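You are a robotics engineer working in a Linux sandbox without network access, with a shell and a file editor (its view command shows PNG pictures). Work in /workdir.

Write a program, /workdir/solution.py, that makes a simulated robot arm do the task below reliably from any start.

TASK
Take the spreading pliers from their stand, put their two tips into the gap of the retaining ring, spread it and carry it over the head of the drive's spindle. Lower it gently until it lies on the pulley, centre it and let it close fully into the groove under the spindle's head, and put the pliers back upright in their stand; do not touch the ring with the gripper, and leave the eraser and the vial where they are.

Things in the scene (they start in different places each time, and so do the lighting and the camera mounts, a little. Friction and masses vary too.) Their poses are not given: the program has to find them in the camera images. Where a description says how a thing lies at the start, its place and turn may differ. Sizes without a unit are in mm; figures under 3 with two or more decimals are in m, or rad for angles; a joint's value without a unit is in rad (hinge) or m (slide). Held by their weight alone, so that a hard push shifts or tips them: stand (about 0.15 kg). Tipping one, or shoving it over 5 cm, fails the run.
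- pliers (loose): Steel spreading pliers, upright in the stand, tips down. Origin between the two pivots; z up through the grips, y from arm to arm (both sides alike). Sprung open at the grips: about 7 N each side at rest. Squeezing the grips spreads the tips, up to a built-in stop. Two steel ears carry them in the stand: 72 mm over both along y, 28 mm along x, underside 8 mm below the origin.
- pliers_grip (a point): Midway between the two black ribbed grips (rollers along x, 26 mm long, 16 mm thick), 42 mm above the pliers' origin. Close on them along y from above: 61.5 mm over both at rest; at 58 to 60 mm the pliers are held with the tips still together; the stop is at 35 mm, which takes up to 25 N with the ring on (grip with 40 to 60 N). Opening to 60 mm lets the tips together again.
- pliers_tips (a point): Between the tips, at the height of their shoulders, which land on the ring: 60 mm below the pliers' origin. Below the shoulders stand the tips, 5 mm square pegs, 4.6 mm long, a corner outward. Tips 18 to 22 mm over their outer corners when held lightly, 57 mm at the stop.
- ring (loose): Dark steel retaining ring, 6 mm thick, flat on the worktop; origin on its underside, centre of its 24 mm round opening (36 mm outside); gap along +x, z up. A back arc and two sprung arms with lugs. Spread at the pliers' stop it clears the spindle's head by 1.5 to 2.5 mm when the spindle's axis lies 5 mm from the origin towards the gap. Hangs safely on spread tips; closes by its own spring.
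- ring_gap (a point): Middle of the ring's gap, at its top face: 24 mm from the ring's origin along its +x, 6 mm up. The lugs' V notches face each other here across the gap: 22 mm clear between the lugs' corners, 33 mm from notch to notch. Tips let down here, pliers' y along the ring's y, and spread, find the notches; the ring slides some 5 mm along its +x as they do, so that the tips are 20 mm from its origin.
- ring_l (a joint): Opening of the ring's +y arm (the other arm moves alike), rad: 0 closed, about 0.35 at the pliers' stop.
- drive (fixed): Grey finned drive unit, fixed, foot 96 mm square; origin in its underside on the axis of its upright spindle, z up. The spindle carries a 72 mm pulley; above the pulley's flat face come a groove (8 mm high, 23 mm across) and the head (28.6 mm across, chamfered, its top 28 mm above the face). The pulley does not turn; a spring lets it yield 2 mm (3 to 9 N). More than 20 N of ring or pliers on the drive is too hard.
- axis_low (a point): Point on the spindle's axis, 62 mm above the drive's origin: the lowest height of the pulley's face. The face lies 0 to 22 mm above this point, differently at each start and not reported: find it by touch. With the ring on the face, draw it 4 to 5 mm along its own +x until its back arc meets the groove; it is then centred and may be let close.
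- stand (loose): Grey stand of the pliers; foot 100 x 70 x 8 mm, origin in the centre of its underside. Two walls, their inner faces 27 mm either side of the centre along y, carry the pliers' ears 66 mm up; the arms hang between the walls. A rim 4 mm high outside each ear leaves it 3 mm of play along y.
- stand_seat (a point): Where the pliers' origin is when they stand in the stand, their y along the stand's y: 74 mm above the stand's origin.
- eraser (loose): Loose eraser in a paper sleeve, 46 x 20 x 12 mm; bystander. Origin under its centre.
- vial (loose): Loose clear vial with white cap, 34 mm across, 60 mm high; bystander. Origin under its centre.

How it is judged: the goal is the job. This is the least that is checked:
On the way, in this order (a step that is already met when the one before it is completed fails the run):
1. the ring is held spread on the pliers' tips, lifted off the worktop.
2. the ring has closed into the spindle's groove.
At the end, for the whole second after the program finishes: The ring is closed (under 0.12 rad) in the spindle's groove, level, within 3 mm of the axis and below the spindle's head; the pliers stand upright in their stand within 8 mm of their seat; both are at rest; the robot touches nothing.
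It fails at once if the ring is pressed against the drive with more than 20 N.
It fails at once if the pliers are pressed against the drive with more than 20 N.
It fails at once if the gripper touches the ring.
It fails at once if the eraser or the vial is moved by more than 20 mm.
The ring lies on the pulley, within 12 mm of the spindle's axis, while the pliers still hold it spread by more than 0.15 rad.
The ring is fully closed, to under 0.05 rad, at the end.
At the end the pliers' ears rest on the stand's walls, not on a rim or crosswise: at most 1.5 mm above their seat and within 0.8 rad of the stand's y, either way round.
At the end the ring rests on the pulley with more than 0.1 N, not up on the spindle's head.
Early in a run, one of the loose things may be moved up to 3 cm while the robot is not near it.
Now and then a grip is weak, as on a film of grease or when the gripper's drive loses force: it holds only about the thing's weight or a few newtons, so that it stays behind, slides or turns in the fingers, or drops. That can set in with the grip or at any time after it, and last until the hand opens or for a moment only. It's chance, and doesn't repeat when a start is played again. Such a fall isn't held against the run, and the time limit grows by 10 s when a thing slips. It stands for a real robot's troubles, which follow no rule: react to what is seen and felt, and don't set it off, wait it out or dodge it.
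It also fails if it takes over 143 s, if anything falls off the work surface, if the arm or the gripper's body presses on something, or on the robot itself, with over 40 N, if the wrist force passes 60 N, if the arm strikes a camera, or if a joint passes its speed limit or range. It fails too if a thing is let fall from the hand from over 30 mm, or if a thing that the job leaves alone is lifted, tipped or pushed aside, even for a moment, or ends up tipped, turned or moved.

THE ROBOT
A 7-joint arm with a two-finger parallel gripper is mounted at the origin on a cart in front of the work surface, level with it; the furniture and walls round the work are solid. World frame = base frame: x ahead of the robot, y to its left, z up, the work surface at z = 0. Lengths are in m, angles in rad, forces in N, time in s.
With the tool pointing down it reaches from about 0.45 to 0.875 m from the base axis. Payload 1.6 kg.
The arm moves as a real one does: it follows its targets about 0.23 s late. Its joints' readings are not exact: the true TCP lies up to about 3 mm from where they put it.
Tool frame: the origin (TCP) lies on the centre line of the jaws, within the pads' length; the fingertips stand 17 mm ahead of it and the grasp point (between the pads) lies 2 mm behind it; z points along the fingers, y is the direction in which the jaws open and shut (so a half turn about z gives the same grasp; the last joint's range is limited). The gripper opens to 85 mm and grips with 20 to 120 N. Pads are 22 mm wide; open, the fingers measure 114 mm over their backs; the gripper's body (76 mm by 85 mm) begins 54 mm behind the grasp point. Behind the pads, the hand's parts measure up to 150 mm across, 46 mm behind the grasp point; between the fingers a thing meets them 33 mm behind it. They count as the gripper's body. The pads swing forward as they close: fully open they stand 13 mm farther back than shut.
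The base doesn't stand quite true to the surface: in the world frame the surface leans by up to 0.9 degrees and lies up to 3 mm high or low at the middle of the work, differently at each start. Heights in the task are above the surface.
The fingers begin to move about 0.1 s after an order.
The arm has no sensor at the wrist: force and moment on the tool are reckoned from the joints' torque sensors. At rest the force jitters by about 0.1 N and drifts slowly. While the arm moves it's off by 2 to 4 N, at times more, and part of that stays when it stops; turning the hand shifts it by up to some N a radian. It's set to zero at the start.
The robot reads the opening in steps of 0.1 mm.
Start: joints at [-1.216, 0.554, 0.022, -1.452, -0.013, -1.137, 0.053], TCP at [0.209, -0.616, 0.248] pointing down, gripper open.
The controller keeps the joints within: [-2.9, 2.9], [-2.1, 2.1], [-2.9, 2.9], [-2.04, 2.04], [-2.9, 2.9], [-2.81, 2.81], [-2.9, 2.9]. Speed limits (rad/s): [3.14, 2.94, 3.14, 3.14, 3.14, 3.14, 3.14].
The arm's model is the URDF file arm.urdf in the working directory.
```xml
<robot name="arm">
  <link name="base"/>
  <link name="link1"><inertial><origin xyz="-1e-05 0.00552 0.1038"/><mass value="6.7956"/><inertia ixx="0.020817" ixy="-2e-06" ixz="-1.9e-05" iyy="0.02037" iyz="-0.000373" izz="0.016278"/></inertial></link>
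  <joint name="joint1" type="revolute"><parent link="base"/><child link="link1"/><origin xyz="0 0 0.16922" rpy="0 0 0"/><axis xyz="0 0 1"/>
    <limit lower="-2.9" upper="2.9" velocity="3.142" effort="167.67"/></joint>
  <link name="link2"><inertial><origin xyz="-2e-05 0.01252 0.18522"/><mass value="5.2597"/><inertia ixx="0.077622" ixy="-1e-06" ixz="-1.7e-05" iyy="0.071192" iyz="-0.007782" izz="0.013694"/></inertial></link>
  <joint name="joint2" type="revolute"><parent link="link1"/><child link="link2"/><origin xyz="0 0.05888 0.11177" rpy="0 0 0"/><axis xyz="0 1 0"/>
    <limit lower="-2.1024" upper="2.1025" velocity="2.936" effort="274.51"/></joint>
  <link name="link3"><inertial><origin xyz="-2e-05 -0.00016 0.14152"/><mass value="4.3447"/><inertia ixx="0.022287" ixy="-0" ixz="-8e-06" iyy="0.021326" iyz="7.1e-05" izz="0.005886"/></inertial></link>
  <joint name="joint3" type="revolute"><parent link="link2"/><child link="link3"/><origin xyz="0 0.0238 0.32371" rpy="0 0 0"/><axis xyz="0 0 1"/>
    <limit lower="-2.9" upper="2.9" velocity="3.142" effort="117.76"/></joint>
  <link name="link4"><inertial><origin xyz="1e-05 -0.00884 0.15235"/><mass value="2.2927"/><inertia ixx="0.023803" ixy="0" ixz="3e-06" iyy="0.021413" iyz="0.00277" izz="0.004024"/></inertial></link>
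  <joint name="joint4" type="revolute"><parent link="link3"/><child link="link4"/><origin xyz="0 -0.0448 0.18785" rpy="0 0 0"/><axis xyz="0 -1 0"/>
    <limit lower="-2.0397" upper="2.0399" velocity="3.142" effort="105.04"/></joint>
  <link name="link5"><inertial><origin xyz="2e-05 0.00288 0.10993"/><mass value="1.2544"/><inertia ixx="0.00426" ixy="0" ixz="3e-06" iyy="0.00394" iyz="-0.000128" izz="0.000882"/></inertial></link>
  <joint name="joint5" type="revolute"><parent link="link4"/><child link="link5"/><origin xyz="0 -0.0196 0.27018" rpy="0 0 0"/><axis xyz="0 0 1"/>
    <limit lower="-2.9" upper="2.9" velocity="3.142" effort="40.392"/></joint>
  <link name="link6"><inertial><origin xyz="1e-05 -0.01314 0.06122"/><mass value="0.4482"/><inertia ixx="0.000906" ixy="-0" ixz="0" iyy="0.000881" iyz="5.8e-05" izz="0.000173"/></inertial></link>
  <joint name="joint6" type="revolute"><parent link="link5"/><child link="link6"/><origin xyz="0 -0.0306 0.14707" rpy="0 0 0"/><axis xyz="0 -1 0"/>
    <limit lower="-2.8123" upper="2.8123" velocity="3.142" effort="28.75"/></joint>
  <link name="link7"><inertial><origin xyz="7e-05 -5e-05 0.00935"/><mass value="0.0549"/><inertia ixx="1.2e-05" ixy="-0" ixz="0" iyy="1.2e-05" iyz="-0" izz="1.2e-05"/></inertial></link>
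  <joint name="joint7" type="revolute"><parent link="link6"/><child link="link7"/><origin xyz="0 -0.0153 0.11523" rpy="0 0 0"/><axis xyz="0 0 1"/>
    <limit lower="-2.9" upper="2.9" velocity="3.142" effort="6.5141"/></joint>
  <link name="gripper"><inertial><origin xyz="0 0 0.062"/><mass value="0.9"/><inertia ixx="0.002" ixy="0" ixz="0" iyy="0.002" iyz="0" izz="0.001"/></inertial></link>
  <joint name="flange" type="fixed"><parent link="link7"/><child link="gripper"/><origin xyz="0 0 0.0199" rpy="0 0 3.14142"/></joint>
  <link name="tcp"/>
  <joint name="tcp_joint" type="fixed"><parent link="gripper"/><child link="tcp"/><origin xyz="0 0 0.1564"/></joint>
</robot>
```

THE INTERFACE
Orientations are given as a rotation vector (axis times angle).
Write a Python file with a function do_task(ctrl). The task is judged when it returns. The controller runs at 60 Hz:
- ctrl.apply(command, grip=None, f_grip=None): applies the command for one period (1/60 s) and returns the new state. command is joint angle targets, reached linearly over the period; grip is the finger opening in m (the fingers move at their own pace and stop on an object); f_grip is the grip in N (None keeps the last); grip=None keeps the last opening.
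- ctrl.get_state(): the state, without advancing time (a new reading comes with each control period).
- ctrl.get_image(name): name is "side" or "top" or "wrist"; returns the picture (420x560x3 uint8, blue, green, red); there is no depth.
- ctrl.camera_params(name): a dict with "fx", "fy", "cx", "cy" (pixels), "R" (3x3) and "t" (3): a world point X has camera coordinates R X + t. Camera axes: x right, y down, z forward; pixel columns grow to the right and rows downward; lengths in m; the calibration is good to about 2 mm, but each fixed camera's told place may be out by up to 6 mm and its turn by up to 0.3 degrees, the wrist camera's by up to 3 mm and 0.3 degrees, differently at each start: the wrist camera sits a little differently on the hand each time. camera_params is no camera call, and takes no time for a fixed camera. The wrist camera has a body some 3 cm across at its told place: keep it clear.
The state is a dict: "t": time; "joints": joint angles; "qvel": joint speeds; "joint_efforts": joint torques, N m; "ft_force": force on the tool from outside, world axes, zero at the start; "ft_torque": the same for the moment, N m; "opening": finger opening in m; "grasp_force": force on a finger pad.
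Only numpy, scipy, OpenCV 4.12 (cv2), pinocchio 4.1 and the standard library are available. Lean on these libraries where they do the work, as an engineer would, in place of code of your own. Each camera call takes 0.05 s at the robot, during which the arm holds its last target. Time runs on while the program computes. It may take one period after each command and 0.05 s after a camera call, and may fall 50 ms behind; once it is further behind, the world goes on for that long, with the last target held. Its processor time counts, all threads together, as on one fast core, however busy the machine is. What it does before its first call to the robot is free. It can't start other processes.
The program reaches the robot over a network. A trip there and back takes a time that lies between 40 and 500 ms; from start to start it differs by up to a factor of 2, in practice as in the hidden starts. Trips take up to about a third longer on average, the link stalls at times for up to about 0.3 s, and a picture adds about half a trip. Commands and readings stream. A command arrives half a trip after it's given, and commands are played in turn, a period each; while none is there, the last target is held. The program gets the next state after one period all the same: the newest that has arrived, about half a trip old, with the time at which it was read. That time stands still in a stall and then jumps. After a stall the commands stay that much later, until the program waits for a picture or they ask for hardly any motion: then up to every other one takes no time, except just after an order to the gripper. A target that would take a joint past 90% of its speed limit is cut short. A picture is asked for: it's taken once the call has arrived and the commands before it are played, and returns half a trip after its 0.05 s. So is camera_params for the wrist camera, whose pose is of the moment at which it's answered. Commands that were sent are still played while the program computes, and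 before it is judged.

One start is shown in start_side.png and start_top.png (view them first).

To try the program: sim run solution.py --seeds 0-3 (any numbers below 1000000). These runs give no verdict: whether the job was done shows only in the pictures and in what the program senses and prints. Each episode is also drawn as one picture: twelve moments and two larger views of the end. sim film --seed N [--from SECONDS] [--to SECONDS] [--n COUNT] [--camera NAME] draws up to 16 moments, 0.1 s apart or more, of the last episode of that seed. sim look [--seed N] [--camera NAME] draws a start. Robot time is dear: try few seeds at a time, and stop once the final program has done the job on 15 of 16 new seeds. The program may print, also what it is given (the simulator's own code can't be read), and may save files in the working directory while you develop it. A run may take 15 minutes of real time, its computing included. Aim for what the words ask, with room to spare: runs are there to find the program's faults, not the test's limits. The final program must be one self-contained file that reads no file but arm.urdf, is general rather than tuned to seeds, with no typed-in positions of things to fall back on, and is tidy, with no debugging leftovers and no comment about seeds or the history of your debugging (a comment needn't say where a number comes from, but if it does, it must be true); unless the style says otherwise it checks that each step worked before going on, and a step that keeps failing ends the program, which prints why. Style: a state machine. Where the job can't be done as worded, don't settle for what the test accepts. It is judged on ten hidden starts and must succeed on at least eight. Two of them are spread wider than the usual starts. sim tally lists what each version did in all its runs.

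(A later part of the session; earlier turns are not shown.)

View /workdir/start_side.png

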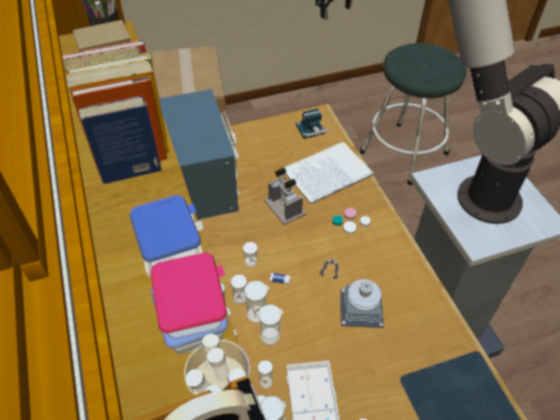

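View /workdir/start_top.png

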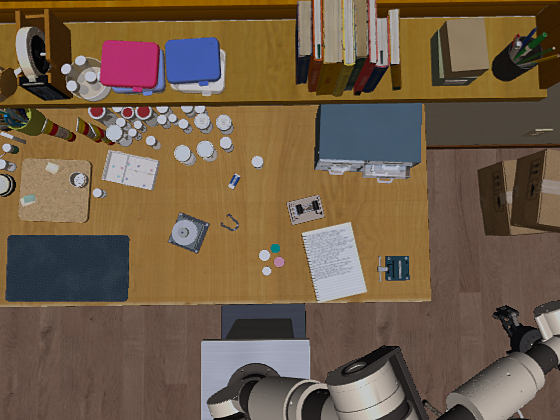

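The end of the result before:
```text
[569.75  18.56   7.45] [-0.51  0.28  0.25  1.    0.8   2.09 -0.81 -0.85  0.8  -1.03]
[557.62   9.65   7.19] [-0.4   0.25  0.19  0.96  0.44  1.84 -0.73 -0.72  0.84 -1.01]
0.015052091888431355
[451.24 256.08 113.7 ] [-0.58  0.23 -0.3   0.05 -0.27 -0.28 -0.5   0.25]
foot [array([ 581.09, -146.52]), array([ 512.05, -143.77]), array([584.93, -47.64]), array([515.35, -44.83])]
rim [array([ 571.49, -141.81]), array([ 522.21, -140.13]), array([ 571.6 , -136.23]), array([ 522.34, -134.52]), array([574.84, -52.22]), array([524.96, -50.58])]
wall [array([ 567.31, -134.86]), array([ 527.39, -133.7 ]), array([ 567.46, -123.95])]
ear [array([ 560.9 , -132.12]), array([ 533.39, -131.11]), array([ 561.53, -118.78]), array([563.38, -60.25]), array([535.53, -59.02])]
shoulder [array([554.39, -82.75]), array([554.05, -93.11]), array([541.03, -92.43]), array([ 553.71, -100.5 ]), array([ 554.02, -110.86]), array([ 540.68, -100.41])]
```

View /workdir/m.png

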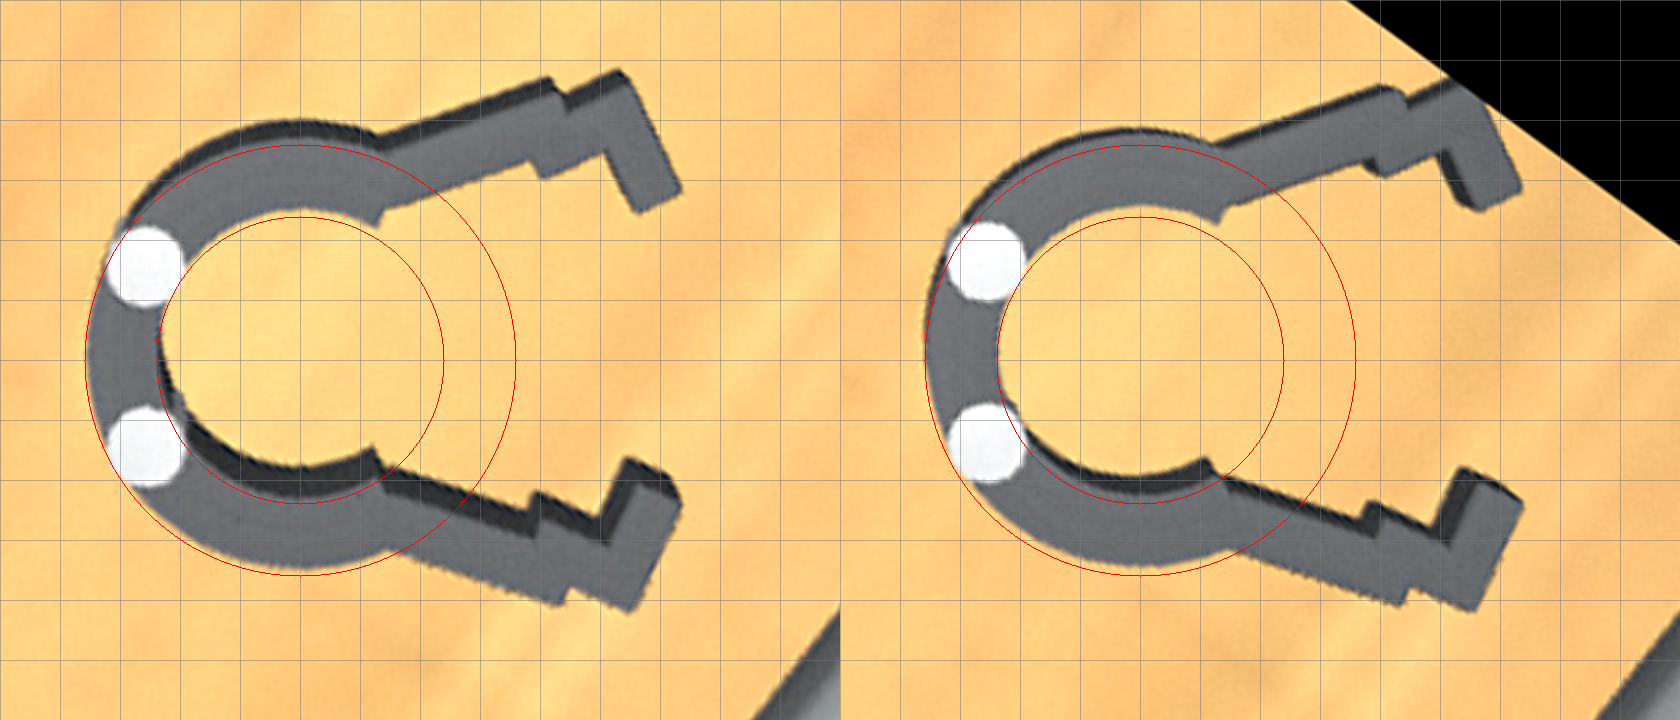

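```bash
cd /workdir; cat > dev/part1.py <<'E'
"""Fit a retaining ring into a spindle's groove with spreading pliers.

The top camera finds the parts roughly, models fitted to edges in the wrist camera's pictures
place them exactly, and heights are found by touch. The job itself is the state machine in Job.

Units are m, rad, N and s. A part's pose is the vector (x, y, z, roll, pitch, yaw, spread), where
spread is the opening of the ring's arms. The hand's pose is (x, y, z, roll, pitch, yaw, elbow):
the hand frame sits at the TCP with z up and x towards the wrist camera, and elbow is joint 3.
"""
from collections import deque, namedtuple

import cv2
import numpy as np
import pinocchio as pin
from scipy.ndimage import gaussian_filter1d
from scipy.optimize import least_squares

cv2.setNumThreads(1)

MM = 1e-3
RATE = 60
X, Y, Z, ROLL, PITCH, YAW, SPREAD = range(7)
ELBOW = 6


class StepFailed(Exception):
    """A step's check did not pass; `resume` is the state to go on with (default: the same)."""

    def __init__(self, reason, resume=None):
        super().__init__(reason)
        self.resume = resume


def make_pose(position, yaw=0.0):
    return np.r_[position, 0.0, 0.0, yaw, 0.0]


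def frame(pose):
    return pin.SE3(pin.rpy.rpyToMatrix(pose[ROLL:YAW + 1]), np.array(pose[:3]))


def pose_of(placement, last=0.0):
    return np.r_[placement.translation, pin.rpy.matrixToRpy(placement.rotation), last]


def transform(placement, points):
    return np.asarray(points) @ placement.rotation.T + placement.translation


def heading(yaw):
    return np.array([np.cos(yaw), np.sin(yaw), 0.0])


def wrap(angle, period=2 * np.pi):
    return (angle + period / 2) % period - period / 2


# ---------------------------------------------------------------------------- shapes of the parts

RING_THICKNESS = 6 * MM
RING_GAP = np.array([24, 0, 6]) * MM
RING_HINGE = np.array([-13, 7.5, 0]) * MM
SEAT_HEIGHT = 74 * MM
GRIP_HEIGHT = 42 * MM
TIPS = np.array([0, 0, -60]) * MM
FACE_HEIGHT = 73 * MM           # middle of the range of the pulley's face
HEAD_HEIGHT = 28 * MM

# What tells the inside of an outline from its outside.
GREY, DARK, LIGHT = range(3)

# Samples of outlines that run anticlockwise as the camera sees them; `flex` is the motion of
# each point per rad of spread.
Edges = namedtuple("Edges", "points tangents flex contrast")


def arc(radius, z=0.0, centre=(0.0, 0.0), start=0.0, stop=2 * np.pi, count=32):
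    angle = np.linspace(start, stop, count + 1)
    return np.c_[centre[0] + radius * np.cos(angle), centre[1] + radius * np.sin(angle),
                 np.full(count + 1, z)]


def box(xs, ys, zs):
    """Corners of a box whose extents are given in mm."""
    return np.array([(x, y, z) for x in xs for y in ys for z in zs]) * MM


def both_sides(solid):
    return [solid, solid * [1, -1, 1]]


def sample(line, contrast, step=1.2 * MM):
    """Edge samples along a polyline."""
    spans = np.diff(line, axis=0)
    lengths = np.linalg.norm(spans, axis=1)
    ends = np.cumsum(lengths)
    along = np.arange(step / 2, ends[-1], step)
    index = np.searchsorted(ends, along)
    tangents = spans[index] / lengths[index, None]
    points = line[index + 1] - tangents * (ends[index] - along)[:, None]
    return Edges(points, tangents, np.zeros_like(points), np.full(len(points), contrast))


def join(pieces):
    return Edges(*map(np.concatenate, zip(*pieces)))


def select(edges, keep):
    return Edges(*(field[keep] for field in edges))


def silhouette(solids, eye, contrast, hidden_by=()):
    """Outline of the union of convex solids, seen from a point above them."""
    def flat(points):
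        return np.float32(1000 * (points[:, :2] - eye[:2]) / (eye[2] - points[:, 2:]))

    hulls = [cv2.convexHull(flat(solid))[:, 0] for solid in (*solids, *hidden_by)]
    pieces = []
    for i, solid in enumerate(solids):
        loop = cv2.convexHull(flat(solid), returnPoints=False).ravel()
        edges = sample(solid[np.r_[loop, loop[0]]], contrast)
        for hull in hulls[:i] + hulls[i + 1:]:
            side = np.roll(hull, -1, axis=0) - hull
            offset = flat(edges.points)[:, None] - hull
            outside = side[:, 0] * offset[..., 1] < side[:, 1] * offset[..., 0]
            edges = select(edges, outside.any(axis=1))
        pieces.append(edges)
    return join(pieces)


STAND_FOOT = box((-35, 35), (-50, 50), (0.5, 7.5))
STAND_WALLS = both_sides(box((-25, 25), (39, 45), (8, 69.5)))
GRIPS = both_sides(np.vstack([arc(8 * MM, x, (22.75 * MM, GRIP_HEIGHT))[1:, [2, 0, 1]]
                              for x in (-13 * MM, 13 * MM)]))
EARS = both_sides(box((-14, 14), (23, 36), (-8, -4)))
DRIVE_FOOT = box((-48, 48), (-48, 48), (0, 8))
RING_LUG = np.array([(21.7, 21.2, 0), (22.4, 19.6, 0), (27.7, 21.8, 0), (31.9, 13.2, 0),
                     (28.0, 11.2, 0), (25.5, 16.5, 0), (20.1, 14.2, 0), (19.2, 15.8, 0),
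                     (7.1, 11.9, 0)])[::-1] * MM
RING_ARM = np.vstack([arc(12 * MM, start=2.62, stop=1.02, count=10), RING_LUG,
                      arc(18 * MM, start=1.15, stop=2.62, count=10)])
RING_BACK = [arc(18 * MM, start=2.62, stop=3.66, count=8),
             arc(12 * MM, start=3.66, stop=2.62, count=8)]


def ring_edges(eye, spread):
    """The ring's silhouette and its two bright hinge pins."""
    pieces = [sample(line, DARK) for line in RING_BACK]
    hinges = both_sides(RING_HINGE)
    for sign, hinge, line in zip((1, -1), hinges, both_sides(RING_ARM)):
        turn = pin.rpy.rpyToMatrix(0.0, 0.0, sign * spread)
        arm = sample((line[::sign] - hinge) @ turn.T + hinge, DARK)
        pieces.append(arm._replace(flex=np.cross([0, 0, sign], arm.points - hinge)))
    edges = join(pieces)
    for hinge in hinges:
        edges = select(edges, np.linalg.norm(edges.points - hinge, axis=1) > 5 * MM)
    outward = np.cross(edges.tangents, [0, 0, 1])
    facing_away = np.sum(outward * (eye - edges.points), axis=1) < 0
    edges.points[facing_away, Z] = RING_THICKNESS
    return join([edges] + [sample(arc(3.3 * MM, 6.3 * MM, hinge), LIGHT) for hinge in hinges])


def spindle_edges(eye, spread):
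    """Pulley, head and the dark dot on the head, about the middle of the pulley's face."""
    rim = sample(arc(35.9 * MM), LIGHT, 2 * MM)
    rim = select(rim, np.sum(rim.points * (eye - rim.points), axis=1) < 0)
    head = np.vstack([arc(14.2 * MM, 8 * MM)[1:], arc(14.2 * MM, 19 * MM)[1:],
                      arc(10.3 * MM, HEAD_HEIGHT)[1:]])
    dot = sample(arc(3 * MM, HEAD_HEIGHT + 0.2 * MM), DARK, 0.6 * MM)
    return join([rim, silhouette([head], eye, DARK), dot])


def stand_edges(eye, spread):
    seated = [solid + [0, 0, SEAT_HEIGHT] for solid in GRIPS + [np.vstack(EARS)]]
    return silhouette([STAND_FOOT] + STAND_WALLS, eye, GREY, seated)


def grip_edges(eye, spread):
    return silhouette(GRIPS, eye, DARK)


# For the search: layers of (height, map in View.maps, filled polygons, width of their surround).
def footprint(solid):
    return cv2.convexHull(np.float32(solid[:, :2]))[:, 0]


RING_LAYERS = [(4 * MM, "steel", [line[:, :2] for line in both_sides(RING_ARM)]
                + [np.vstack(RING_BACK)[:, :2]], 7 * MM)]
STAND_LAYERS = [(6 * MM, "grey", [footprint(STAND_FOOT)], 12 * MM),
                (SEAT_HEIGHT + GRIP_HEIGHT, "black", [footprint(grip) for grip in GRIPS], 8 * MM)]
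DRIVE_LAYERS = [(10 * MM, "grey", [footprint(DRIVE_FOOT)], 12 * MM),
                (FACE_HEIGHT, "pale", [arc(36 * MM)[:, :2]], 10 * MM)]


# ---------------------------------------------------------------------------------------- vision

class View:
    """A picture and the camera's placement when it was taken."""

    def __init__(self, image, lens, camera):
        self.matrix = np.array([[lens["fx"], 0, lens["cx"]], [0, lens["fy"], lens["cy"]],
                                [0, 0, 1]])
        self.camera = camera
        self.hidden = np.zeros(image.shape[:2], np.uint8)
        blue, _, red = cv2.split(np.float32(image))
        tint = (red - blue) / (red + blue + 10)
        wood = tint[::4, ::4] >= min(0.2, tint[::4, ::4].max())
        wood_red, wood_tint = np.median(red[::4, ::4][wood]), np.median(tint[::4, ::4][wood])
        red, blue = red / wood_red, blue / wood_red
        grey = np.clip(1.4 - 1.8 * tint / wood_tint, 0, 1)
        self.maps = {"grey": grey,
                     "steel": np.clip(2.5 - 2.5 * red, 0, 1) * np.sqrt(grey),
                     "black": np.clip(1.8 - 4 * np.maximum(red, blue), 0, 1),
                     "pale": np.clip(blue, 0, 1.2) * grey}
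        self.rising_outward = {GREY: red - blue, DARK: red, LIGHT: -blue}

    def project(self, points):
        rays = transform(self.camera.inverse(), points) @ self.matrix.T
        return rays[:, :2] / rays[:, 2:]

    def hide(self, solids, margin=5):
        """Leave out of the fits whatever lies behind these convex solids."""
        for solid in solids:
            hull = cv2.convexHull(np.int32(self.project(solid)))
            cv2.fillConvexPoly(self.hidden, hull, 1)
            cv2.polylines(self.hidden, [hull], True, 1, 2 * margin)

    def plan(self, name, z, corner, size, cell):
        """A map laid on the level plane at height z: columns along x, rows along y."""
        plane = np.array([[cell, 0, corner[0]], [0, cell, corner[1]], [0, 0, z], [0, 0, 1]])
        warp = self.matrix @ self.camera.inverse().homogeneous[:3] @ plane
        return cv2.warpPerspective(self.maps[name], warp, size,
                                   flags=cv2.INTER_LINEAR | cv2.WARP_INVERSE_MAP)

    def search(self, layers, low, high, yaws, cell):
        """Best match of a layered template within a rectangle of the worktop: (pose, score)."""
        size = tuple(int(n) for n in (np.asarray(high) - low)[:2] / cell)
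        half = int(85 * MM / cell)
        scores = np.ones((len(yaws), size[1], size[0]), np.float32)
        for z, name, polygons, band in layers:
            plan = self.plan(name, z, low, size, cell)
            brush = cv2.getStructuringElement(cv2.MORPH_ELLIPSE, (2 * round(band / cell) + 1,) * 2)
            for score, yaw in zip(scores, yaws):
                turn = pin.rpy.rpyToMatrix(0.0, 0.0, yaw)[:2, :2]
                inside = np.zeros((2 * half + 1,) * 2, np.uint8)
                for polygon in polygons:
                    corners = np.int32(16 * (polygon @ turn.T / cell + half))
                    cv2.fillPoly(inside, [corners], 1, shift=4)
                around = cv2.dilate(inside, brush) - inside
                left, top, width, height = cv2.boundingRect(around)
                kernel = inside / inside.sum() - around / around.sum()
                match = cv2.filter2D(plan, -1, kernel[top:top + height, left:left + width],
                                     anchor=(half - left, half - top))
                score *= np.maximum(match, 0)
        best, row, column = np.unravel_index(scores.argmax(), scores.shape)
        pose = make_pose([low[0] + column * cell, low[1] + row * cell, 0.0], yaws[best])
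        return pose, scores.max() ** (1 / len(layers))

    def match_edges(self, shape, pose, reach):
        """Look across a shape's outline, up to `reach` pixels, for edges in the picture.

        Returns the samples that found one, the edges' pixels and normals, and the number of
        samples that were in sight.
        """
        placement = frame(pose)
        edges = shape(placement.actInv(self.camera.translation), pose[SPREAD])
        pixels = self.project(transform(placement, edges.points))
        inner = np.clip(pixels, 3, np.array(self.hidden.shape[::-1]) - 4)
        in_sight = (inner == pixels).all(axis=1)
        in_sight &= self.hidden[np.int32(inner[:, 1]), np.int32(inner[:, 0])] == 0
        edges, pixels = select(edges, in_sight), pixels[in_sight]
        if not in_sight.any():
            return edges, pixels, pixels, 0
        along = self.project(transform(placement, edges.points + MM * edges.tangents)) - pixels
        normals = along[:, ::-1] * [-1, 1] / np.linalg.norm(along, axis=1, keepdims=True)
        offsets = np.arange(-reach - 2, reach + 2.1, 0.25)
        probes = np.float32(pixels[:, None] + offsets[:, None] * normals[:, None])
        profiles = np.zeros(probes.shape[:2])
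        for contrast in np.unique(edges.contrast):
            rows = edges.contrast == contrast
            profiles[rows] = cv2.remap(self.rising_outward[contrast], probes[rows], None,
                                       cv2.INTER_LINEAR, borderMode=cv2.BORDER_REPLICATE)
        slope = 4 * gaussian_filter1d(profiles, 2.5, axis=1, order=1)
        peaks = (slope >= np.roll(slope, 1, axis=1)) & (slope >= np.roll(slope, -1, axis=1))
        peaks &= (slope > 0.03) & (np.abs(offsets) <= reach)
        best = np.argmax(peaks * slope * np.exp(-(offsets / reach) ** 2), axis=1)
        found = peaks.any(axis=1)
        targets = pixels + offsets[best, None] * normals
        return select(edges, found), targets[found], normals[found], len(pixels)


def fit(shape, views, guess, slack, reach=8, hands=None):
    """Fit a shape's pose to the edges in the views.

    `slack` maps the free components of the pose to the expected error of their guess. With
    `hands` (the hand's placement for each view) the camera's level shift on the hand is fitted
    too, and applied to the views. Returns the pose and the share of the outline that agrees.
    """
    free, sigma = list(slack), np.array(list(slack.values()))
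    pose = np.array(guess, float)

    def camera_shifts(step):
        if hands is None:
            return np.zeros((len(views), 3))
        return [hand.rotation[:, :2] @ step[-2:] * MM for hand in hands]

    def stepped(step):
        moved = pose.copy()
        moved[free] += step[:len(free)] * sigma
        return moved

    def misses(step):
        moved, out = stepped(step), []
        for view, shift, (edges, targets, normals, _) in zip(views, camera_shifts(step), matches):
            points = edges.points + (moved[SPREAD] - pose[SPREAD]) * edges.flex
            pixels = view.project(transform(frame(moved), points) - shift)
            out.append(np.sum((pixels - targets) * normals, axis=1))
        return np.concatenate(out)

    def residuals(step, scale):
        miss = misses(step)
        softened = np.sign(miss) * scale * np.sqrt(np.log1p((miss / scale) ** 2))
        return np.r_[softened, (stepped(step) - guess)[free] / sigma]

    for span in (reach, reach, (reach + 2) / 2, 3, 2):
        matches = [view.match_edges(shape, pose, span) for view in views]
        if sum(len(match[1]) for match in matches) < 20:
            return pose, 0.0
        start = np.zeros(len(free) + (0 if hands is None else 2))
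        step = least_squares(residuals, start, args=(span / 4,), max_nfev=6, xtol=1e-3).x
        agreeing = np.sum(np.abs(misses(step)) < 1.0)
        pose = stepped(step)
        for view, shift in zip(views, camera_shifts(step)):
            view.camera = pin.SE3(view.camera.rotation, view.camera.translation + shift)
    return pose, agreeing / sum(match[3] for match in matches)
E
cat > dev/dbg.py <<'E'
import cv2,numpy as np
def overlay(M,im,view,items,size=560):
    pts=[]
    for shape,pose in items:
        e=shape(M.frame(pose).actInv(view.camera.translation),pose[6]);pts.append(view.project(M.transform(M.frame(pose),e.points)))
    pts=np.vstack(pts);c=(pts.min(0)+pts.max(0))/2;s=size/((pts.max(0)-pts.min(0)).max()+24)
    A=np.array([[s,0,size/2-s*c[0]],[0,s,size/2-s*c[1]]]);o=cv2.warpAffine(cv2.convertScaleAbs(im,alpha=1.3),A,(size,size),flags=cv2.INTER_CUBIC)
    for p in pts: cv2.circle(o,tuple(np.int32((p*s+A[:,2])*16)),16,(0,0,255),-1,cv2.LINE_AA,4)
    return o
E
cat > dev/t1.py <<'E'
from part1 import *; import part1 as M; from show import *; from dbg import *; import time
np.set_printoptions(precision=2,suppress=True,linewidth=200)
lens={'fx': 481.83, 'fy': 481.83, 'cx': 279.68, 'cy': 206.39}
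cam=pin.SE3(np.array([[0.0027,-1,-0.0068],[-0.9981,-0.0023,-0.0609],[0.0609,0.0069,-0.9981]]),np.array([-0.0464,0.564,1.3783])).inverse()
out=[]
for i in range(2,16):
    im=cv2.imread(f'pics/look_{i}.png');t=time.time();v=View(im,lens,cam);r=[]
    for L,per,st in((DRIVE_LAYERS,90,15),(STAND_LAYERS,180,10),(RING_LAYERS,360,12)):
        p,s=v.search(L,(.3,-.45),(.85,.5),np.radians(np.arange(0,per,st)),2*MM);r+=[*p[:2],s]
        a=np.int32(v.project(np.array([p[:3],p[:3]+.06*heading(p[YAW])])));cv2.line(im,a[0],a[1],(0,0,255))
    print(i,np.array(r),time.time()-t);out.append(im[90:320,130:410])
log,sh=pickle.load(open('data/p1.pkl','rb'));S={s['name']:s for s in sh}
V={n:View(s['im'],s['p'],pin.SE3(s['p']['R'],s['p']['t']).inverse()) for n,s in S.items()}
H={n:frame(make_pose(s['pose'][:3],s['pose'][3])) for n,s in S.items()}
o2=[];sl={X:.01,Y:.01,Z:.01}
for n in V:
    v=V[n];t=time.time()
    if n[0]=='d':
        p,s=v.search(DRIVE_LAYERS,(.35,.16),(.55,.36),np.radians(np.arange(0,90,10)),MM);p[Z]=FACE_HEIGHT;p,g=fit(spindle_edges,[v],p,sl);it=[(spindle_edges,p)]
    if n[0]=='r':
        p,s=v.search(RING_LAYERS,(.48,-.07),(.66,.11),np.radians(np.arange(0,360,8)),MM);p,g=fit(ring_edges,[v],p,{**sl,YAW:.2,SPREAD:.1});it=[(ring_edges,p)]
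    if n[0]=='s':
        p,s=v.search(STAND_LAYERS,(.45,-.2),(.65,0),np.radians(np.arange(-90,90,6)),MM);p,g=fit(stand_edges,[v],p,{**sl,YAW:.2})
        p2,g2=fit(grip_edges,[v],p+make_pose([0,0,SEAT_HEIGHT]),{**sl,YAW:.2});it=[(stand_edges,p),(grip_edges,p2)];print('  ',p2*1e3,g2)
    print(n,p*1e3,s,g,time.time()-t);o2.append(overlay(M,S[n]['im'],v,it))
ns=['d0','d1','d2'];c=V['d0'].camera.translation.copy()
p,g=fit(spindle_edges,[V[n] for n in ns],make_pose([.451,.256,.085]),sl,hands=[H[n] for n in ns]);print(p*1e3,g,H['d0'].rotation.T@(V['d0'].camera.translation-c)*1e3)
montage(out,5,'m2.png');montage([o2[i] for i in(0,3,4,5,7,11)],3)
E
python3 dev/t1.py
```

View /workdir/m.png

View /workdir/m2.png

```text
2 [ 0.56  0.22  0.7   0.59 -0.19  0.69  0.45  0.12  0.57] 0.8402361869812012
3 [ 0.45  0.13  0.69  0.58 -0.22  0.67  0.58  0.01  0.54] 0.6920950412750244
4 [ 0.43  0.3   0.71  0.58 -0.08  0.78  0.51  0.16  0.61] 0.5678260326385498
5 [ 0.54  0.19  0.74  0.59 -0.22  0.7   0.55 -0.05  0.61] 0.6837949752807617
6 [ 0.5   0.3   0.72  0.57 -0.18  0.47  0.47  0.1   0.53] 0.6395361423492432
7 [ 0.44  0.22  0.72  0.59 -0.2   0.71  0.51  0.05  0.61] 0.5739927291870117
8 [ 0.45  0.2   0.76  0.6  -0.1   0.74  0.51 -0.01  0.58] 0.6005430221557617
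9 [ 0.49  0.21  0.74  0.56 -0.05  0.75  0.51  0.1   0.6 ] 0.5654664039611816
10 [ 0.59  0.22  0.73  0.54 -0.1   0.52  0.47  0.15  0.54] 0.5824978351593018
11 [ 0.45  0.14  0.72  0.54 -0.2   0.76  0.59 -0.09  0.53] 0.5735399723052979
12 [ 0.52  0.23  0.73  0.65 -0.06  0.76  0.56 -0.06  0.57] 0.6387631893157959
13 [ 0.47  0.27  0.73  0.6  -0.23  0.59  0.62 -0.08  0.59] 0.6584482192993164
14 [ 0.53  0.25  0.72  0.67 -0.06  0.76  0.63  0.1   0.56] 0.5715639591217041
15 [ 0.46  0.26  0.71  0.55 -0.1   0.75  0.57  0.02  0.52] 0.5994901657104492
d0 [ 451.86  255.68   83.53    0.      0.   1047.2     0.  ] 0.70386463 0.8358974358974359 0.08680057525634766
d1 [ 450.68  255.71   84.18    0.      0.   1047.2     0.  ] 0.71398115 0.8316326530612245 0.08093738555908203
d2 [ 450.8   256.55   84.85    0.      0.   1047.2     0.  ] 0.72545195 0.8477157360406091 0.08115053176879883
d3 [ 450.57  256.66   83.75    0.      0.   1047.2     0.  ] 0.70564926 0.7663551401869159 0.08796262741088867
r0 [ 571.7     3.48    1.24    0.      0.   5352.75    3.38] 0.8041668 1.0 0.12539434432983398
r1 [ 571.83    3.83    0.86    0.      0.   5353.32    3.61] 0.8106912 0.9861111111111112 0.13515353202819824
r2 [ 572.19    4.1     1.6     0.      0.   5351.79    1.31] 0.7987444 0.8679245283018868 0.13594961166381836
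   [548.18 -98.96  73.87   0.     0.   -35.51   0.  ] 0.9
s0 [547.53 -98.23   0.3    0.     0.   -35.39   0.  ] 0.7570513 0.8689655172413793 0.25643372535705566
   [548.28 -97.68  74.41   0.     0.   -32.79   0.  ] 0.7529411764705882
s1 [547.46 -97.05   0.28   0.     0.   -34.49   0.  ] 0.66622883 0.8561643835616438 0.25652408599853516
   [548.78 -96.72  74.89   0.     0.   -37.48   0.  ] 0.8511904761904762
s2 [548.44 -95.24  -0.51   0.     0.   -39.07   0.  ] 0.82724065 0.9643916913946587 0.2639124393463135
   [549.92 -96.59  74.54   0.     0.   -36.35   0.  ] 0.7941176470588235
s3 [549.51 -96.33   0.32   0.     0.   -40.13   0.  ] 0.74081063 0.9310344827586207 0.25124239921569824
   [549.62 -96.49  74.61   0.     0.   -37.02   0.  ] 0.7529411764705882
s4 [549.42 -96.2   -0.16   0.     0.   -39.49   0.  ] 0.65545803 0.9448275862068966 0.2503018379211426
[451.17 256.31  84.26   0.     0.     0.     0.  ] 0.841296928327645 [0.63 0.26 0.  ]
```

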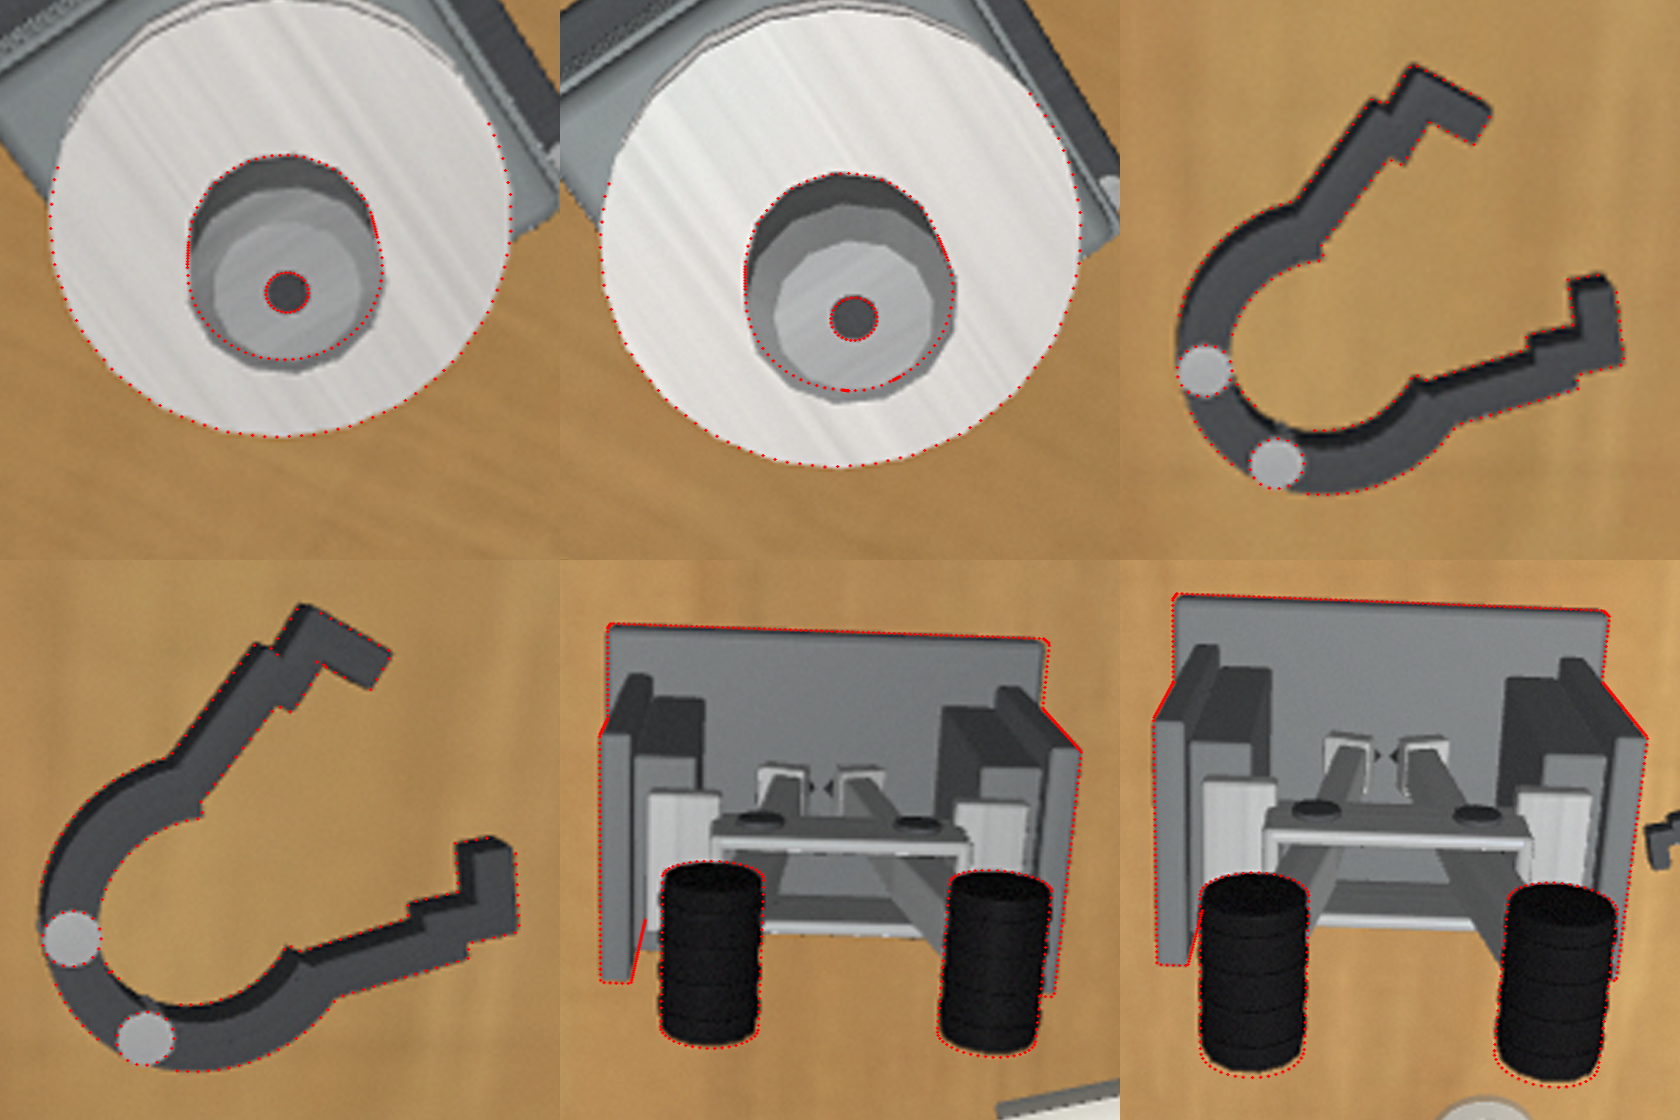

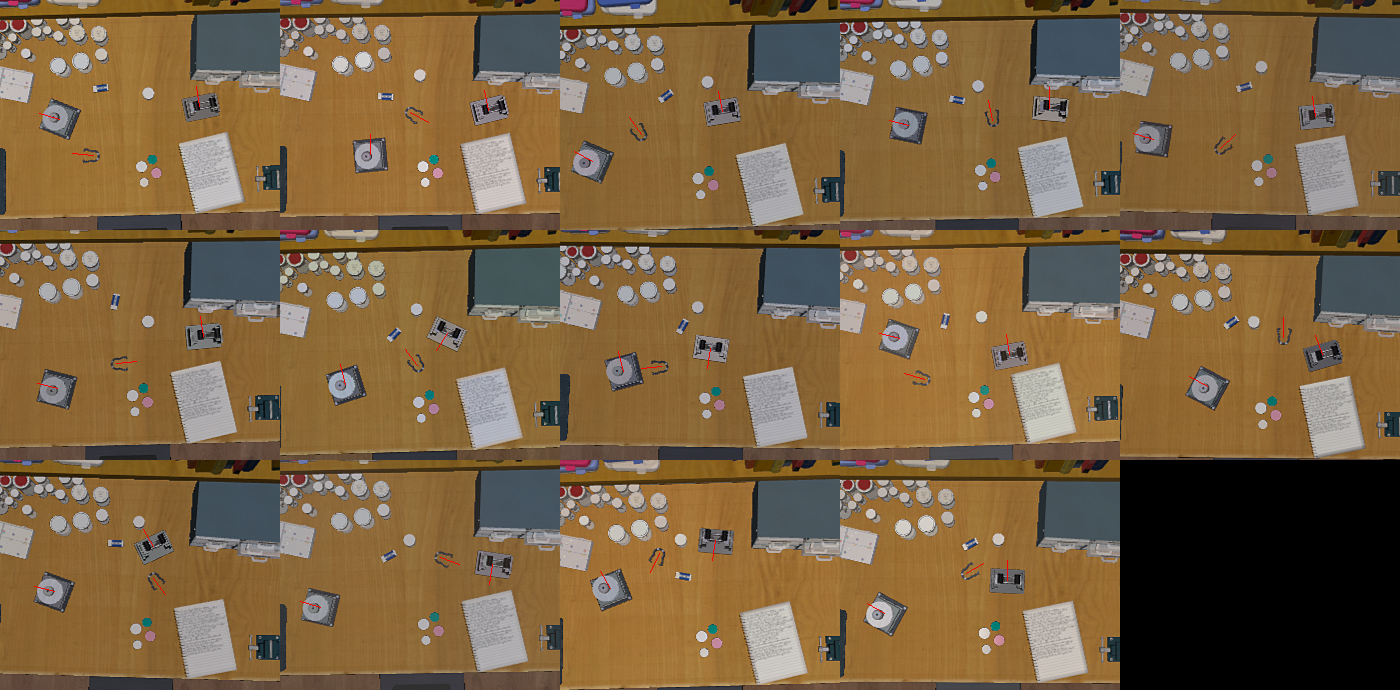

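```bash
cd /workdir; sed -i 's/arc(14.2 \* MM, 19 \* MM)/arc(14.2 * MM, 24 * MM)/; s/for x in (-13 \* MM, 13 \* MM)/for x in (-12.5 * MM, 12.5 * MM)/' dev/part1.py
cat > dev/part2.py <<'E'


# ----------------------------------------------------------------------------------------- robot

class Kinematics:
    """Placement of the hand for given joints, and joints for a given hand pose."""

    LIMITS = np.array([2.9, 2.1, 2.9, 2.04, 2.9, 2.81, 2.9])
    MARGINS = np.array([0.1, 0.1, 0.1, 0.04, 0.1, 0.1, 0.2])
    SOLVED = [0, 1, 3, 4, 5, 6]
    TOOL_TO_HAND = pin.SE3(np.diag([1.0, -1.0, -1.0]), np.zeros(3))

    def __init__(self):
        self.model = pin.buildModelFromUrdf("arm.urdf")
        self.data = self.model.createData()
        self.tcp = self.model.getFrameId("tcp")

    def hand(self, joints):
        pin.framesForwardKinematics(self.model, self.data, np.asarray(joints))
        return self.data.oMf[self.tcp] * self.TOOL_TO_HAND

    def solve(self, pose, near):
        """Joints for a hand pose, on the branch of `near`; None if out of reach."""
        goal, joints = frame(pose), np.array(near)
        joints[2] = pose[ELBOW]
        for _ in range(25):
            hand = self.hand(joints)
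            error = np.r_[goal.translation - hand.translation,
                          pin.log3(goal.rotation @ hand.rotation.T)]
            if np.abs(error).max() < 2e-6:
                return joints
            jacobian = pin.computeFrameJacobian(self.model, self.data, joints, self.tcp,
                                                pin.LOCAL_WORLD_ALIGNED)
            step = np.linalg.solve(jacobian[:, self.SOLVED], error)
            joints[self.SOLVED] += step * min(1.0, 0.4 / np.abs(step).max())
        return None

    def reaches(self, pose):
        bearing = np.arctan2(pose[Y], pose[X])
        near = [bearing - 0.7 * pose[ELBOW], 0.6, 0.0, -1.6, 0.0, -1.0, bearing - pose[YAW]]
        joints = self.solve(pose, near)
        return joints is not None and (np.abs(joints) < self.LIMITS - self.MARGINS).all()


class Robot:
    """Smooth hand motion, the gripper, force sensing and pictures."""

    SETTLE_TIME = 0.45

    def __init__(self, ctrl):
        self.kinematics = Kinematics()
        self.ctrl = ctrl
        self.lens = ctrl.camera_params("wrist")
        self.state = ctrl.get_state()
        self.joints = np.array(self.state["joints"])
        hand = self.kinematics.hand(self.joints)
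        self.pose = pose_of(hand, self.joints[2])
        self.mount = hand.inverse() * self.camera_placement(self.lens)
        self.opening, self.grip_force = 85 * MM, 55.0
        self.forces = deque(maxlen=RATE)

    @staticmethod
    def camera_placement(lens):
        return pin.SE3(np.array(lens["R"]), np.array(lens["t"])).inverse()

    def step(self, pose=None):
        if pose is not None:
            joints = self.kinematics.solve(pose, self.joints)
            if joints is None or (np.abs(joints) > Kinematics.LIMITS - 0.005).any():
                raise StepFailed("the path leaves the arm's reach")
            self.pose, self.joints = pose, joints
        self.state = self.ctrl.apply(self.joints, self.opening, self.grip_force)
        self.forces.append(np.array(self.state["ft_force"]))

    def hold(self, seconds):
        for _ in range(round(seconds * RATE)):
            self.step()

    def force(self, seconds=0.1):
        return np.mean(list(self.forces)[-round(seconds * RATE):], axis=0)

    def move(self, goal, speed=0.4, opening=None, least=0.3):
        """Minimum-jerk move, in cylindrical coordinates about the base."""
        def cylindrical(pose, width):
            return np.r_[np.hypot(*pose[:2]), np.arctan2(pose[Y], pose[X]), pose[Z:], width]

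        start = cylindrical(self.pose, self.opening)
        change = cylindrical(goal, self.opening if opening is None else opening) - start
        distance = np.linalg.norm((goal - self.pose)[:3])
        turn = np.abs(change[[1, ROLL, PITCH, YAW, ELBOW]]) @ [0.5, 1, 1, 1, 0.8]
        seconds = max(least, 1.875 * distance / speed, np.sqrt(5 * distance), turn,
                      np.sqrt(turn), 2 * abs(change[ELBOW]))
        for u in np.linspace(0, 1, round(seconds * RATE) + 1)[1:]:
            radius, bearing, *rest, self.opening = start + change * u**3 * (10 - 15 * u + 6 * u**2)
            self.step(np.r_[radius * np.cos(bearing), radius * np.sin(bearing), rest])

    def shift(self, offset, **options):
        self.move(self.pose + make_pose(offset), **options)

    def move_to_height(self, z, **options):
        self.shift([0, 0, z - self.pose[Z]], **options)

    def posture(self, positions, yaws):
        """The hand pose at positions[0], with one of the yaws, that also reaches the others."""
        options = [(yaw + turns, elbow) for yaw in wrap(np.array(yaws))
                   for turns in (-2 * np.pi, 0, 2 * np.pi) if abs(yaw + turns) < 4.6
                   for elbow in (0.6, 0.3, 0, -0.3, -0.6, -0.9, -1.2, -1.5)]
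        options.sort(key=lambda option: abs(option[0] - self.pose[YAW]) + 6 * abs(option[1] + 0.2))
        for yaw, elbow in options:
            poses = [np.r_[position, 0.0, 0.0, yaw, elbow] for position in positions]
            if all(self.kinematics.reaches(pose) for pose in poses):
                return poses[0]
        raise StepFailed(f"no posture reaches {np.round(positions[0], 3)}")

    def look_from_top(self):
        lens = self.ctrl.camera_params("top")
        return View(self.ctrl.get_image("top"), lens, self.camera_placement(lens))

    def look(self):
        """Let the arm settle and take a wrist picture: (view, the hand's placement)."""
        self.hold(self.SETTLE_TIME)
        image = self.ctrl.get_image("wrist")
        self.hold(0.05)
        hand = self.kinematics.hand(self.state["joints"])
        return View(image, self.lens, hand * self.mount), hand
E
cat > dev/rec.py <<'E'


import pickle as _pk, traceback as _tb, os as _os
_do = do_task
class _Rec:
    def __init__(s,c): s.c=c; s.log=[]; s.ims=[]; s.par={}; s.fits=[]; s.marks=[]
    def apply(s,q,g=None,f=None):
        st=s.c.apply(q,g,f); s.log.append((np.array(q),g,st)); return st
    def get_state(s): return s.c.get_state()
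    def camera_params(s,n): s.par[n]=s.c.camera_params(n); return s.par[n]
    def get_image(s,n):
        im=s.c.get_image(n); s.ims.append((n,len(s.log),im)); return im
def do_task(ctrl):
    global fit
    np.set_printoptions(precision=2,suppress=True,linewidth=200)
    r=_Rec(ctrl); f0=fit; i0=View.__init__; cams={}
    def init(s,*a): i0(s,*a); s.idx=len(r.ims)-1; cams[s.idx]=s.camera.homogeneous
    View.__init__=init
    def fit(shape,views,*a,**k):
        o=f0(shape,views,*a,**k); v=views[-1]
        e=shape(frame(o[0]).actInv(v.camera.translation),o[0][6])
        r.fits.append((v.idx,shape.__name__,o[0],o[1],v.project(transform(frame(o[0]),e.points)))); return o
    try: _do(r)
    except Exception: _tb.print_exc(); print(_tb.format_exc())
    finally:
        name='data/r%d.pkl'%(abs(r.par['top']['t'][0])*1e7%1e4); print('saved',name)
        _pk.dump(dict(log=r.log,ims=r.ims,par=r.par,fits=r.fits,cams=cams),open(name,'wb'))
E
cat > dev/e2.py <<'E'
def do_task(ctrl):
    r=Robot(ctrl); v=r.look_from_top(); sl={X:.01,Y:.01,Z:.01}
    D,S,G=[v.search(L,(.3,-.45),(.85,.5),np.radians(np.arange(0,per,st)),2*MM)[0] for L,per,st in((DRIVE_LAYERS,90,15),(STAND_LAYERS,180,10),(RING_LAYERS,360,12))]
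    b=np.arctan2(D[1],D[0]); vs=[]
    for a in(1.57,0,-1.57):
        r.move(r.posture([[D[0],D[1],.2]],[b+a])); vs.append(r.look())
    D[Z]=FACE_HEIGHT; D,g=fit(spindle_edges,[v for v,h in vs],D,sl,12,[h for v,h in vs]); m=vs[0][1].inverse()*vs[0][0].camera; print('drive',D*1e3,g,(m.translation-r.mount.translation)*1e3); r.mount=m
    yaw=np.pi+wrap(S[YAW],np.pi)
    r.move(r.posture([[S[0],S[1],.22],[S[0],S[1],.11]],[yaw])); v,h=r.look()
    S,s=v.search(STAND_LAYERS,S[:2]-.11,S[:2]+.11,r.pose[YAW]+np.radians(np.arange(-30,31,5)),1.5*MM)
    S,g=fit(stand_edges,[v],S,{**sl,YAW:.2}); print('stand',S*1e3,s,g)
    r.move(np.r_[S[:2],.155,0,0,S[YAW],r.pose[6]]); v,h=r.look()
    S,g=fit(stand_edges,[v],S,{**sl,YAW:.2}); print('stand',S*1e3,g)
    P,g=fit(grip_edges,[v],S+make_pose([0,0,.074]),{**sl,Z:.0001,YAW:.2}); print('pl',P*1e3,g)
    r.move(np.r_[P[:2],P[2]+.038,0,0,P[YAW],r.pose[6]],speed=.1); r.look(); grasp=r.pose.copy()
    r.shift([0,0,0],opening=.0585,least=1.5); r.look(); print(r.state['opening'],r.state['grasp_force'])
    r.move_to_height(.24,speed=.15); r.look()
    o=-heading(G[YAW]); p=G[:3]-.04*o
    r.move(r.posture([[p[0],p[1],.24],[p[0],p[1],.1]],[G[YAW]+np.pi])); v,h=r.look()
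    G,s=v.search(RING_LAYERS,G[:2]-.08,G[:2]+.08,np.radians(np.arange(0,360,8)),MM)
    for z in(.15,.118):
        G,g=fit(ring_edges,[v],G,{**sl,YAW:.2}); print('ring',G*1e3,s,g)
        p=frame(G).act(RING_GAP); r.move(np.r_[p[:2],G[2]+z,0,0,r.pose[YAW]+wrap(G[YAW]+np.pi-r.pose[YAW]),r.pose[6]],speed=.15); v,h=r.look()
    def touch(d,thr,speed=.002):
        f0=None
        for i in range(int(d/speed*60)):
            r.step(r.pose-make_pose([0,0,speed/60]))
            if i==90:f0=r.force(.3)[2]
            if f0 is not None and r.force()[2]-f0>thr: break
        print('touch',r.state['t'],r.pose[2],r.kinematics.hand(r.state['joints']).translation[2],f0); r.move_to_height(r.kinematics.hand(r.state['joints']).translation[2])
    touch(.02,3); r.look()
    for w,dz in((.052,.0011),(.046,.0009),(.040,.0007),(.030,.0005)):
        r.shift([0,0,dz],opening=w,least=.7); r.look(); print(w,r.state['opening'],r.state['grasp_force'],r.force(.05))
    r.shift([0,0,.02],speed=.03); v,h=r.look()
    G[:3]+=heading(G[YAW])*.005+[0,0,.02]; G[6]=.35
    G,g=fit(ring_edges,[v],G,{**sl,YAW:.2,SPREAD:.1}); I=h.inverse()*frame(G); print('held',pose_of(I,G[6])*1e3,g)
    r.move_to_height(.24,speed=.15); r.look()
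    p=r.posture([[D[0],D[1],.24],[D[0],D[1],.15]],[b]); c=I.act(np.array([.005,0,0])); p[:2]-=(frame(p).rotation@c)[:2]
    r.move(p); r.look(); r.move_to_height(D[2]+.028+.004-c[2],speed=.1)
    for i in range(3):
        v,h=r.look(); D,g=fit(spindle_edges,[v],D,{X:.003,Y:.003},5); e=D[:3]-h.act(c); print('d',D*1e3,g,e*1e3); r.shift([e[0],e[1],0])
    r.shift([0,0,-.012],speed=.008); r.look(); print(r.force(.05))
    r.shift([0,0,-.013],speed=.015); r.look(); print(r.force(.05))
    touch(.012,3); r.look()
    for i in range(150): r.step(r.pose-make_pose(heading(r.pose[YAW])*.0045/150))
    r.look()
    for w,dz in((.040,.0005),(.046,.0007),(.052,.0009),(.0595,.0011)):
        r.shift([0,0,-dz],opening=w,least=.7); r.look(); print(w,r.state['opening'],r.state['grasp_force'],r.force(.05))
    r.shift([0,0,.01],speed=.02); r.look(); r.move_to_height(.24,speed=.1); r.look()
    r.move(grasp+make_pose([0,0,.24-grasp[2]])); r.look(); r.move_to_height(grasp[2]+.012,speed=.1); r.look()
    touch(.02,3); r.shift([0,0,0],opening=.085,least=1); r.move_to_height(.18); r.look()
E
cat dev/part1.py dev/part2.py dev/e2.py dev/rec.py > dev/run.py; sim run dev/run.py --seeds 1
cat > dev/v.py <<'E'
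import pickle,sys,cv2,numpy as np
from show import montage
d=pickle.load(open(f'data/r{sys.argv[1]}.pkl','rb'))
sel=eval(sys.argv[2]) if len(sys.argv)>2 else range(len(d['ims']))
x0,y0,x1,y1,s=eval(sys.argv[3]) if len(sys.argv)>3 else (130,70,460,400,1)
out=[]
for i in sel:
    n,k,im=d['ims'][i];o=cv2.resize(cv2.convertScaleAbs(im[y0:y1,x0:x1],alpha=1.2),None,fx=s,fy=s,interpolation=cv2.INTER_CUBIC)
    if len(sys.argv)<5:
      for j,nm,p,g,px in d['fits']:
        if j==i:
            for q in px[::1 if s>2 else 2]: cv2.circle(o,tuple(np.int32(((q-[x0,y0]+.5)*s-.5)*16)),14 if s>2 else 6,(0,0,255),-1,cv2.LINE_AA,4)
    cv2.putText(o,'%d t=%.1f'%(i,d['log'][min(k,len(d['log'])-1)][2]['t']),(4,16),0,.55,(255,255,0),2);out.append(o)
montage(out,max(1,min(len(out),int(2000/out[0].shape[1]))))
E
```

```text
seed 1: ran (99.58 s, 0.74 s of it while the program computed)
  peaks (forces smoothed over 0.04 s; joint_speed as a share of its limit): {'wrist_N': 24.54, 'joint_speed': 0.54}
  printed:
    drive [538.92 255.37  66.55   0.     0.   523.6    0.  ] 0.9787581699346405 [ 0.2  -2.32  0.  ]
    stand [  579.51   -83.81    -2.67     0.       0.   -2874.23     0.  ] 0.7009927 0.9312714776632303
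    stand [  579.48   -83.34    -3.78     0.       0.   -2876.76     0.  ] 0.8475177304964538
    pl [  580.77   -83.19    70.24     0.       0.   -2872.55     0.  ] 0.9216867469879518
    0.05876 10.582359731197357
    ring [ 550.59  123.61    0.37    0.      0.   3533.02    0.  ] 0.7664281 0.9768518518518519
    ring [ 550.93  123.3    -0.7     0.      0.   3532.74    0.  ] 0.7664281 0.8888888888888888
    touch 38.475 0.10249508274039809 0.1038149630180823 -1.4690117141706907
    0.052 0.052432 20.24943709373474 [ 2.16  7.46 19.63]
    0.046 0.046443 22.177637815475464 [ 1.46  5.89 22.9 ]
    0.04 0.040454 21.490416526794434 [ 3.29  0.11 21.77]
    0.03 0.031866 52.72929489612579 [ 2.84  0.34 19.3 ]
    held [   21.82    -0.27  -110.88     0.04     0.05 -3138.27   338.63] 0.7268518518518519
    d [538.87 255.49  66.55   0.     0.   523.6    0.  ] 0.8269230769230769 [  0.08  -0.3  -32.14]
    d [538.94 255.51  66.55   0.     0.   523.6    0.  ] 0.8221153846153846 [ -0.03   0.4  -31.9 ]
    d [538.9  255.51  66.55   0.     0.   523.6    0.  ] 0.8125 [ -0.07   0.41 -31.9 ]
    [ 0.07  6.82 -3.98]
    [ 3.27  6.15 -4.51]
    touch 68.0583 0.17552762538029454 0.17677269294474032 -2.120539678266462
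    0.04 0.040001999999999996 12.347265779972076 [1.82 7.74 1.14]
    0.046 0.045991 10.18790602684021 [1.39 8.26 2.11]
    0.052 0.05198 7.433165609836578 [1.31 7.62 0.41]
    0.0595 0.059551 6.84483602643013 [ 1.94  6.92 -1.15]
    touch 95.1417 0.11247629368553154 0.11343314183101738 -2.4749803723421353
    saved data/r6852.pkl
seed 1 drawn, picture: /workdir/pics/film_3_1.png
1 run
```

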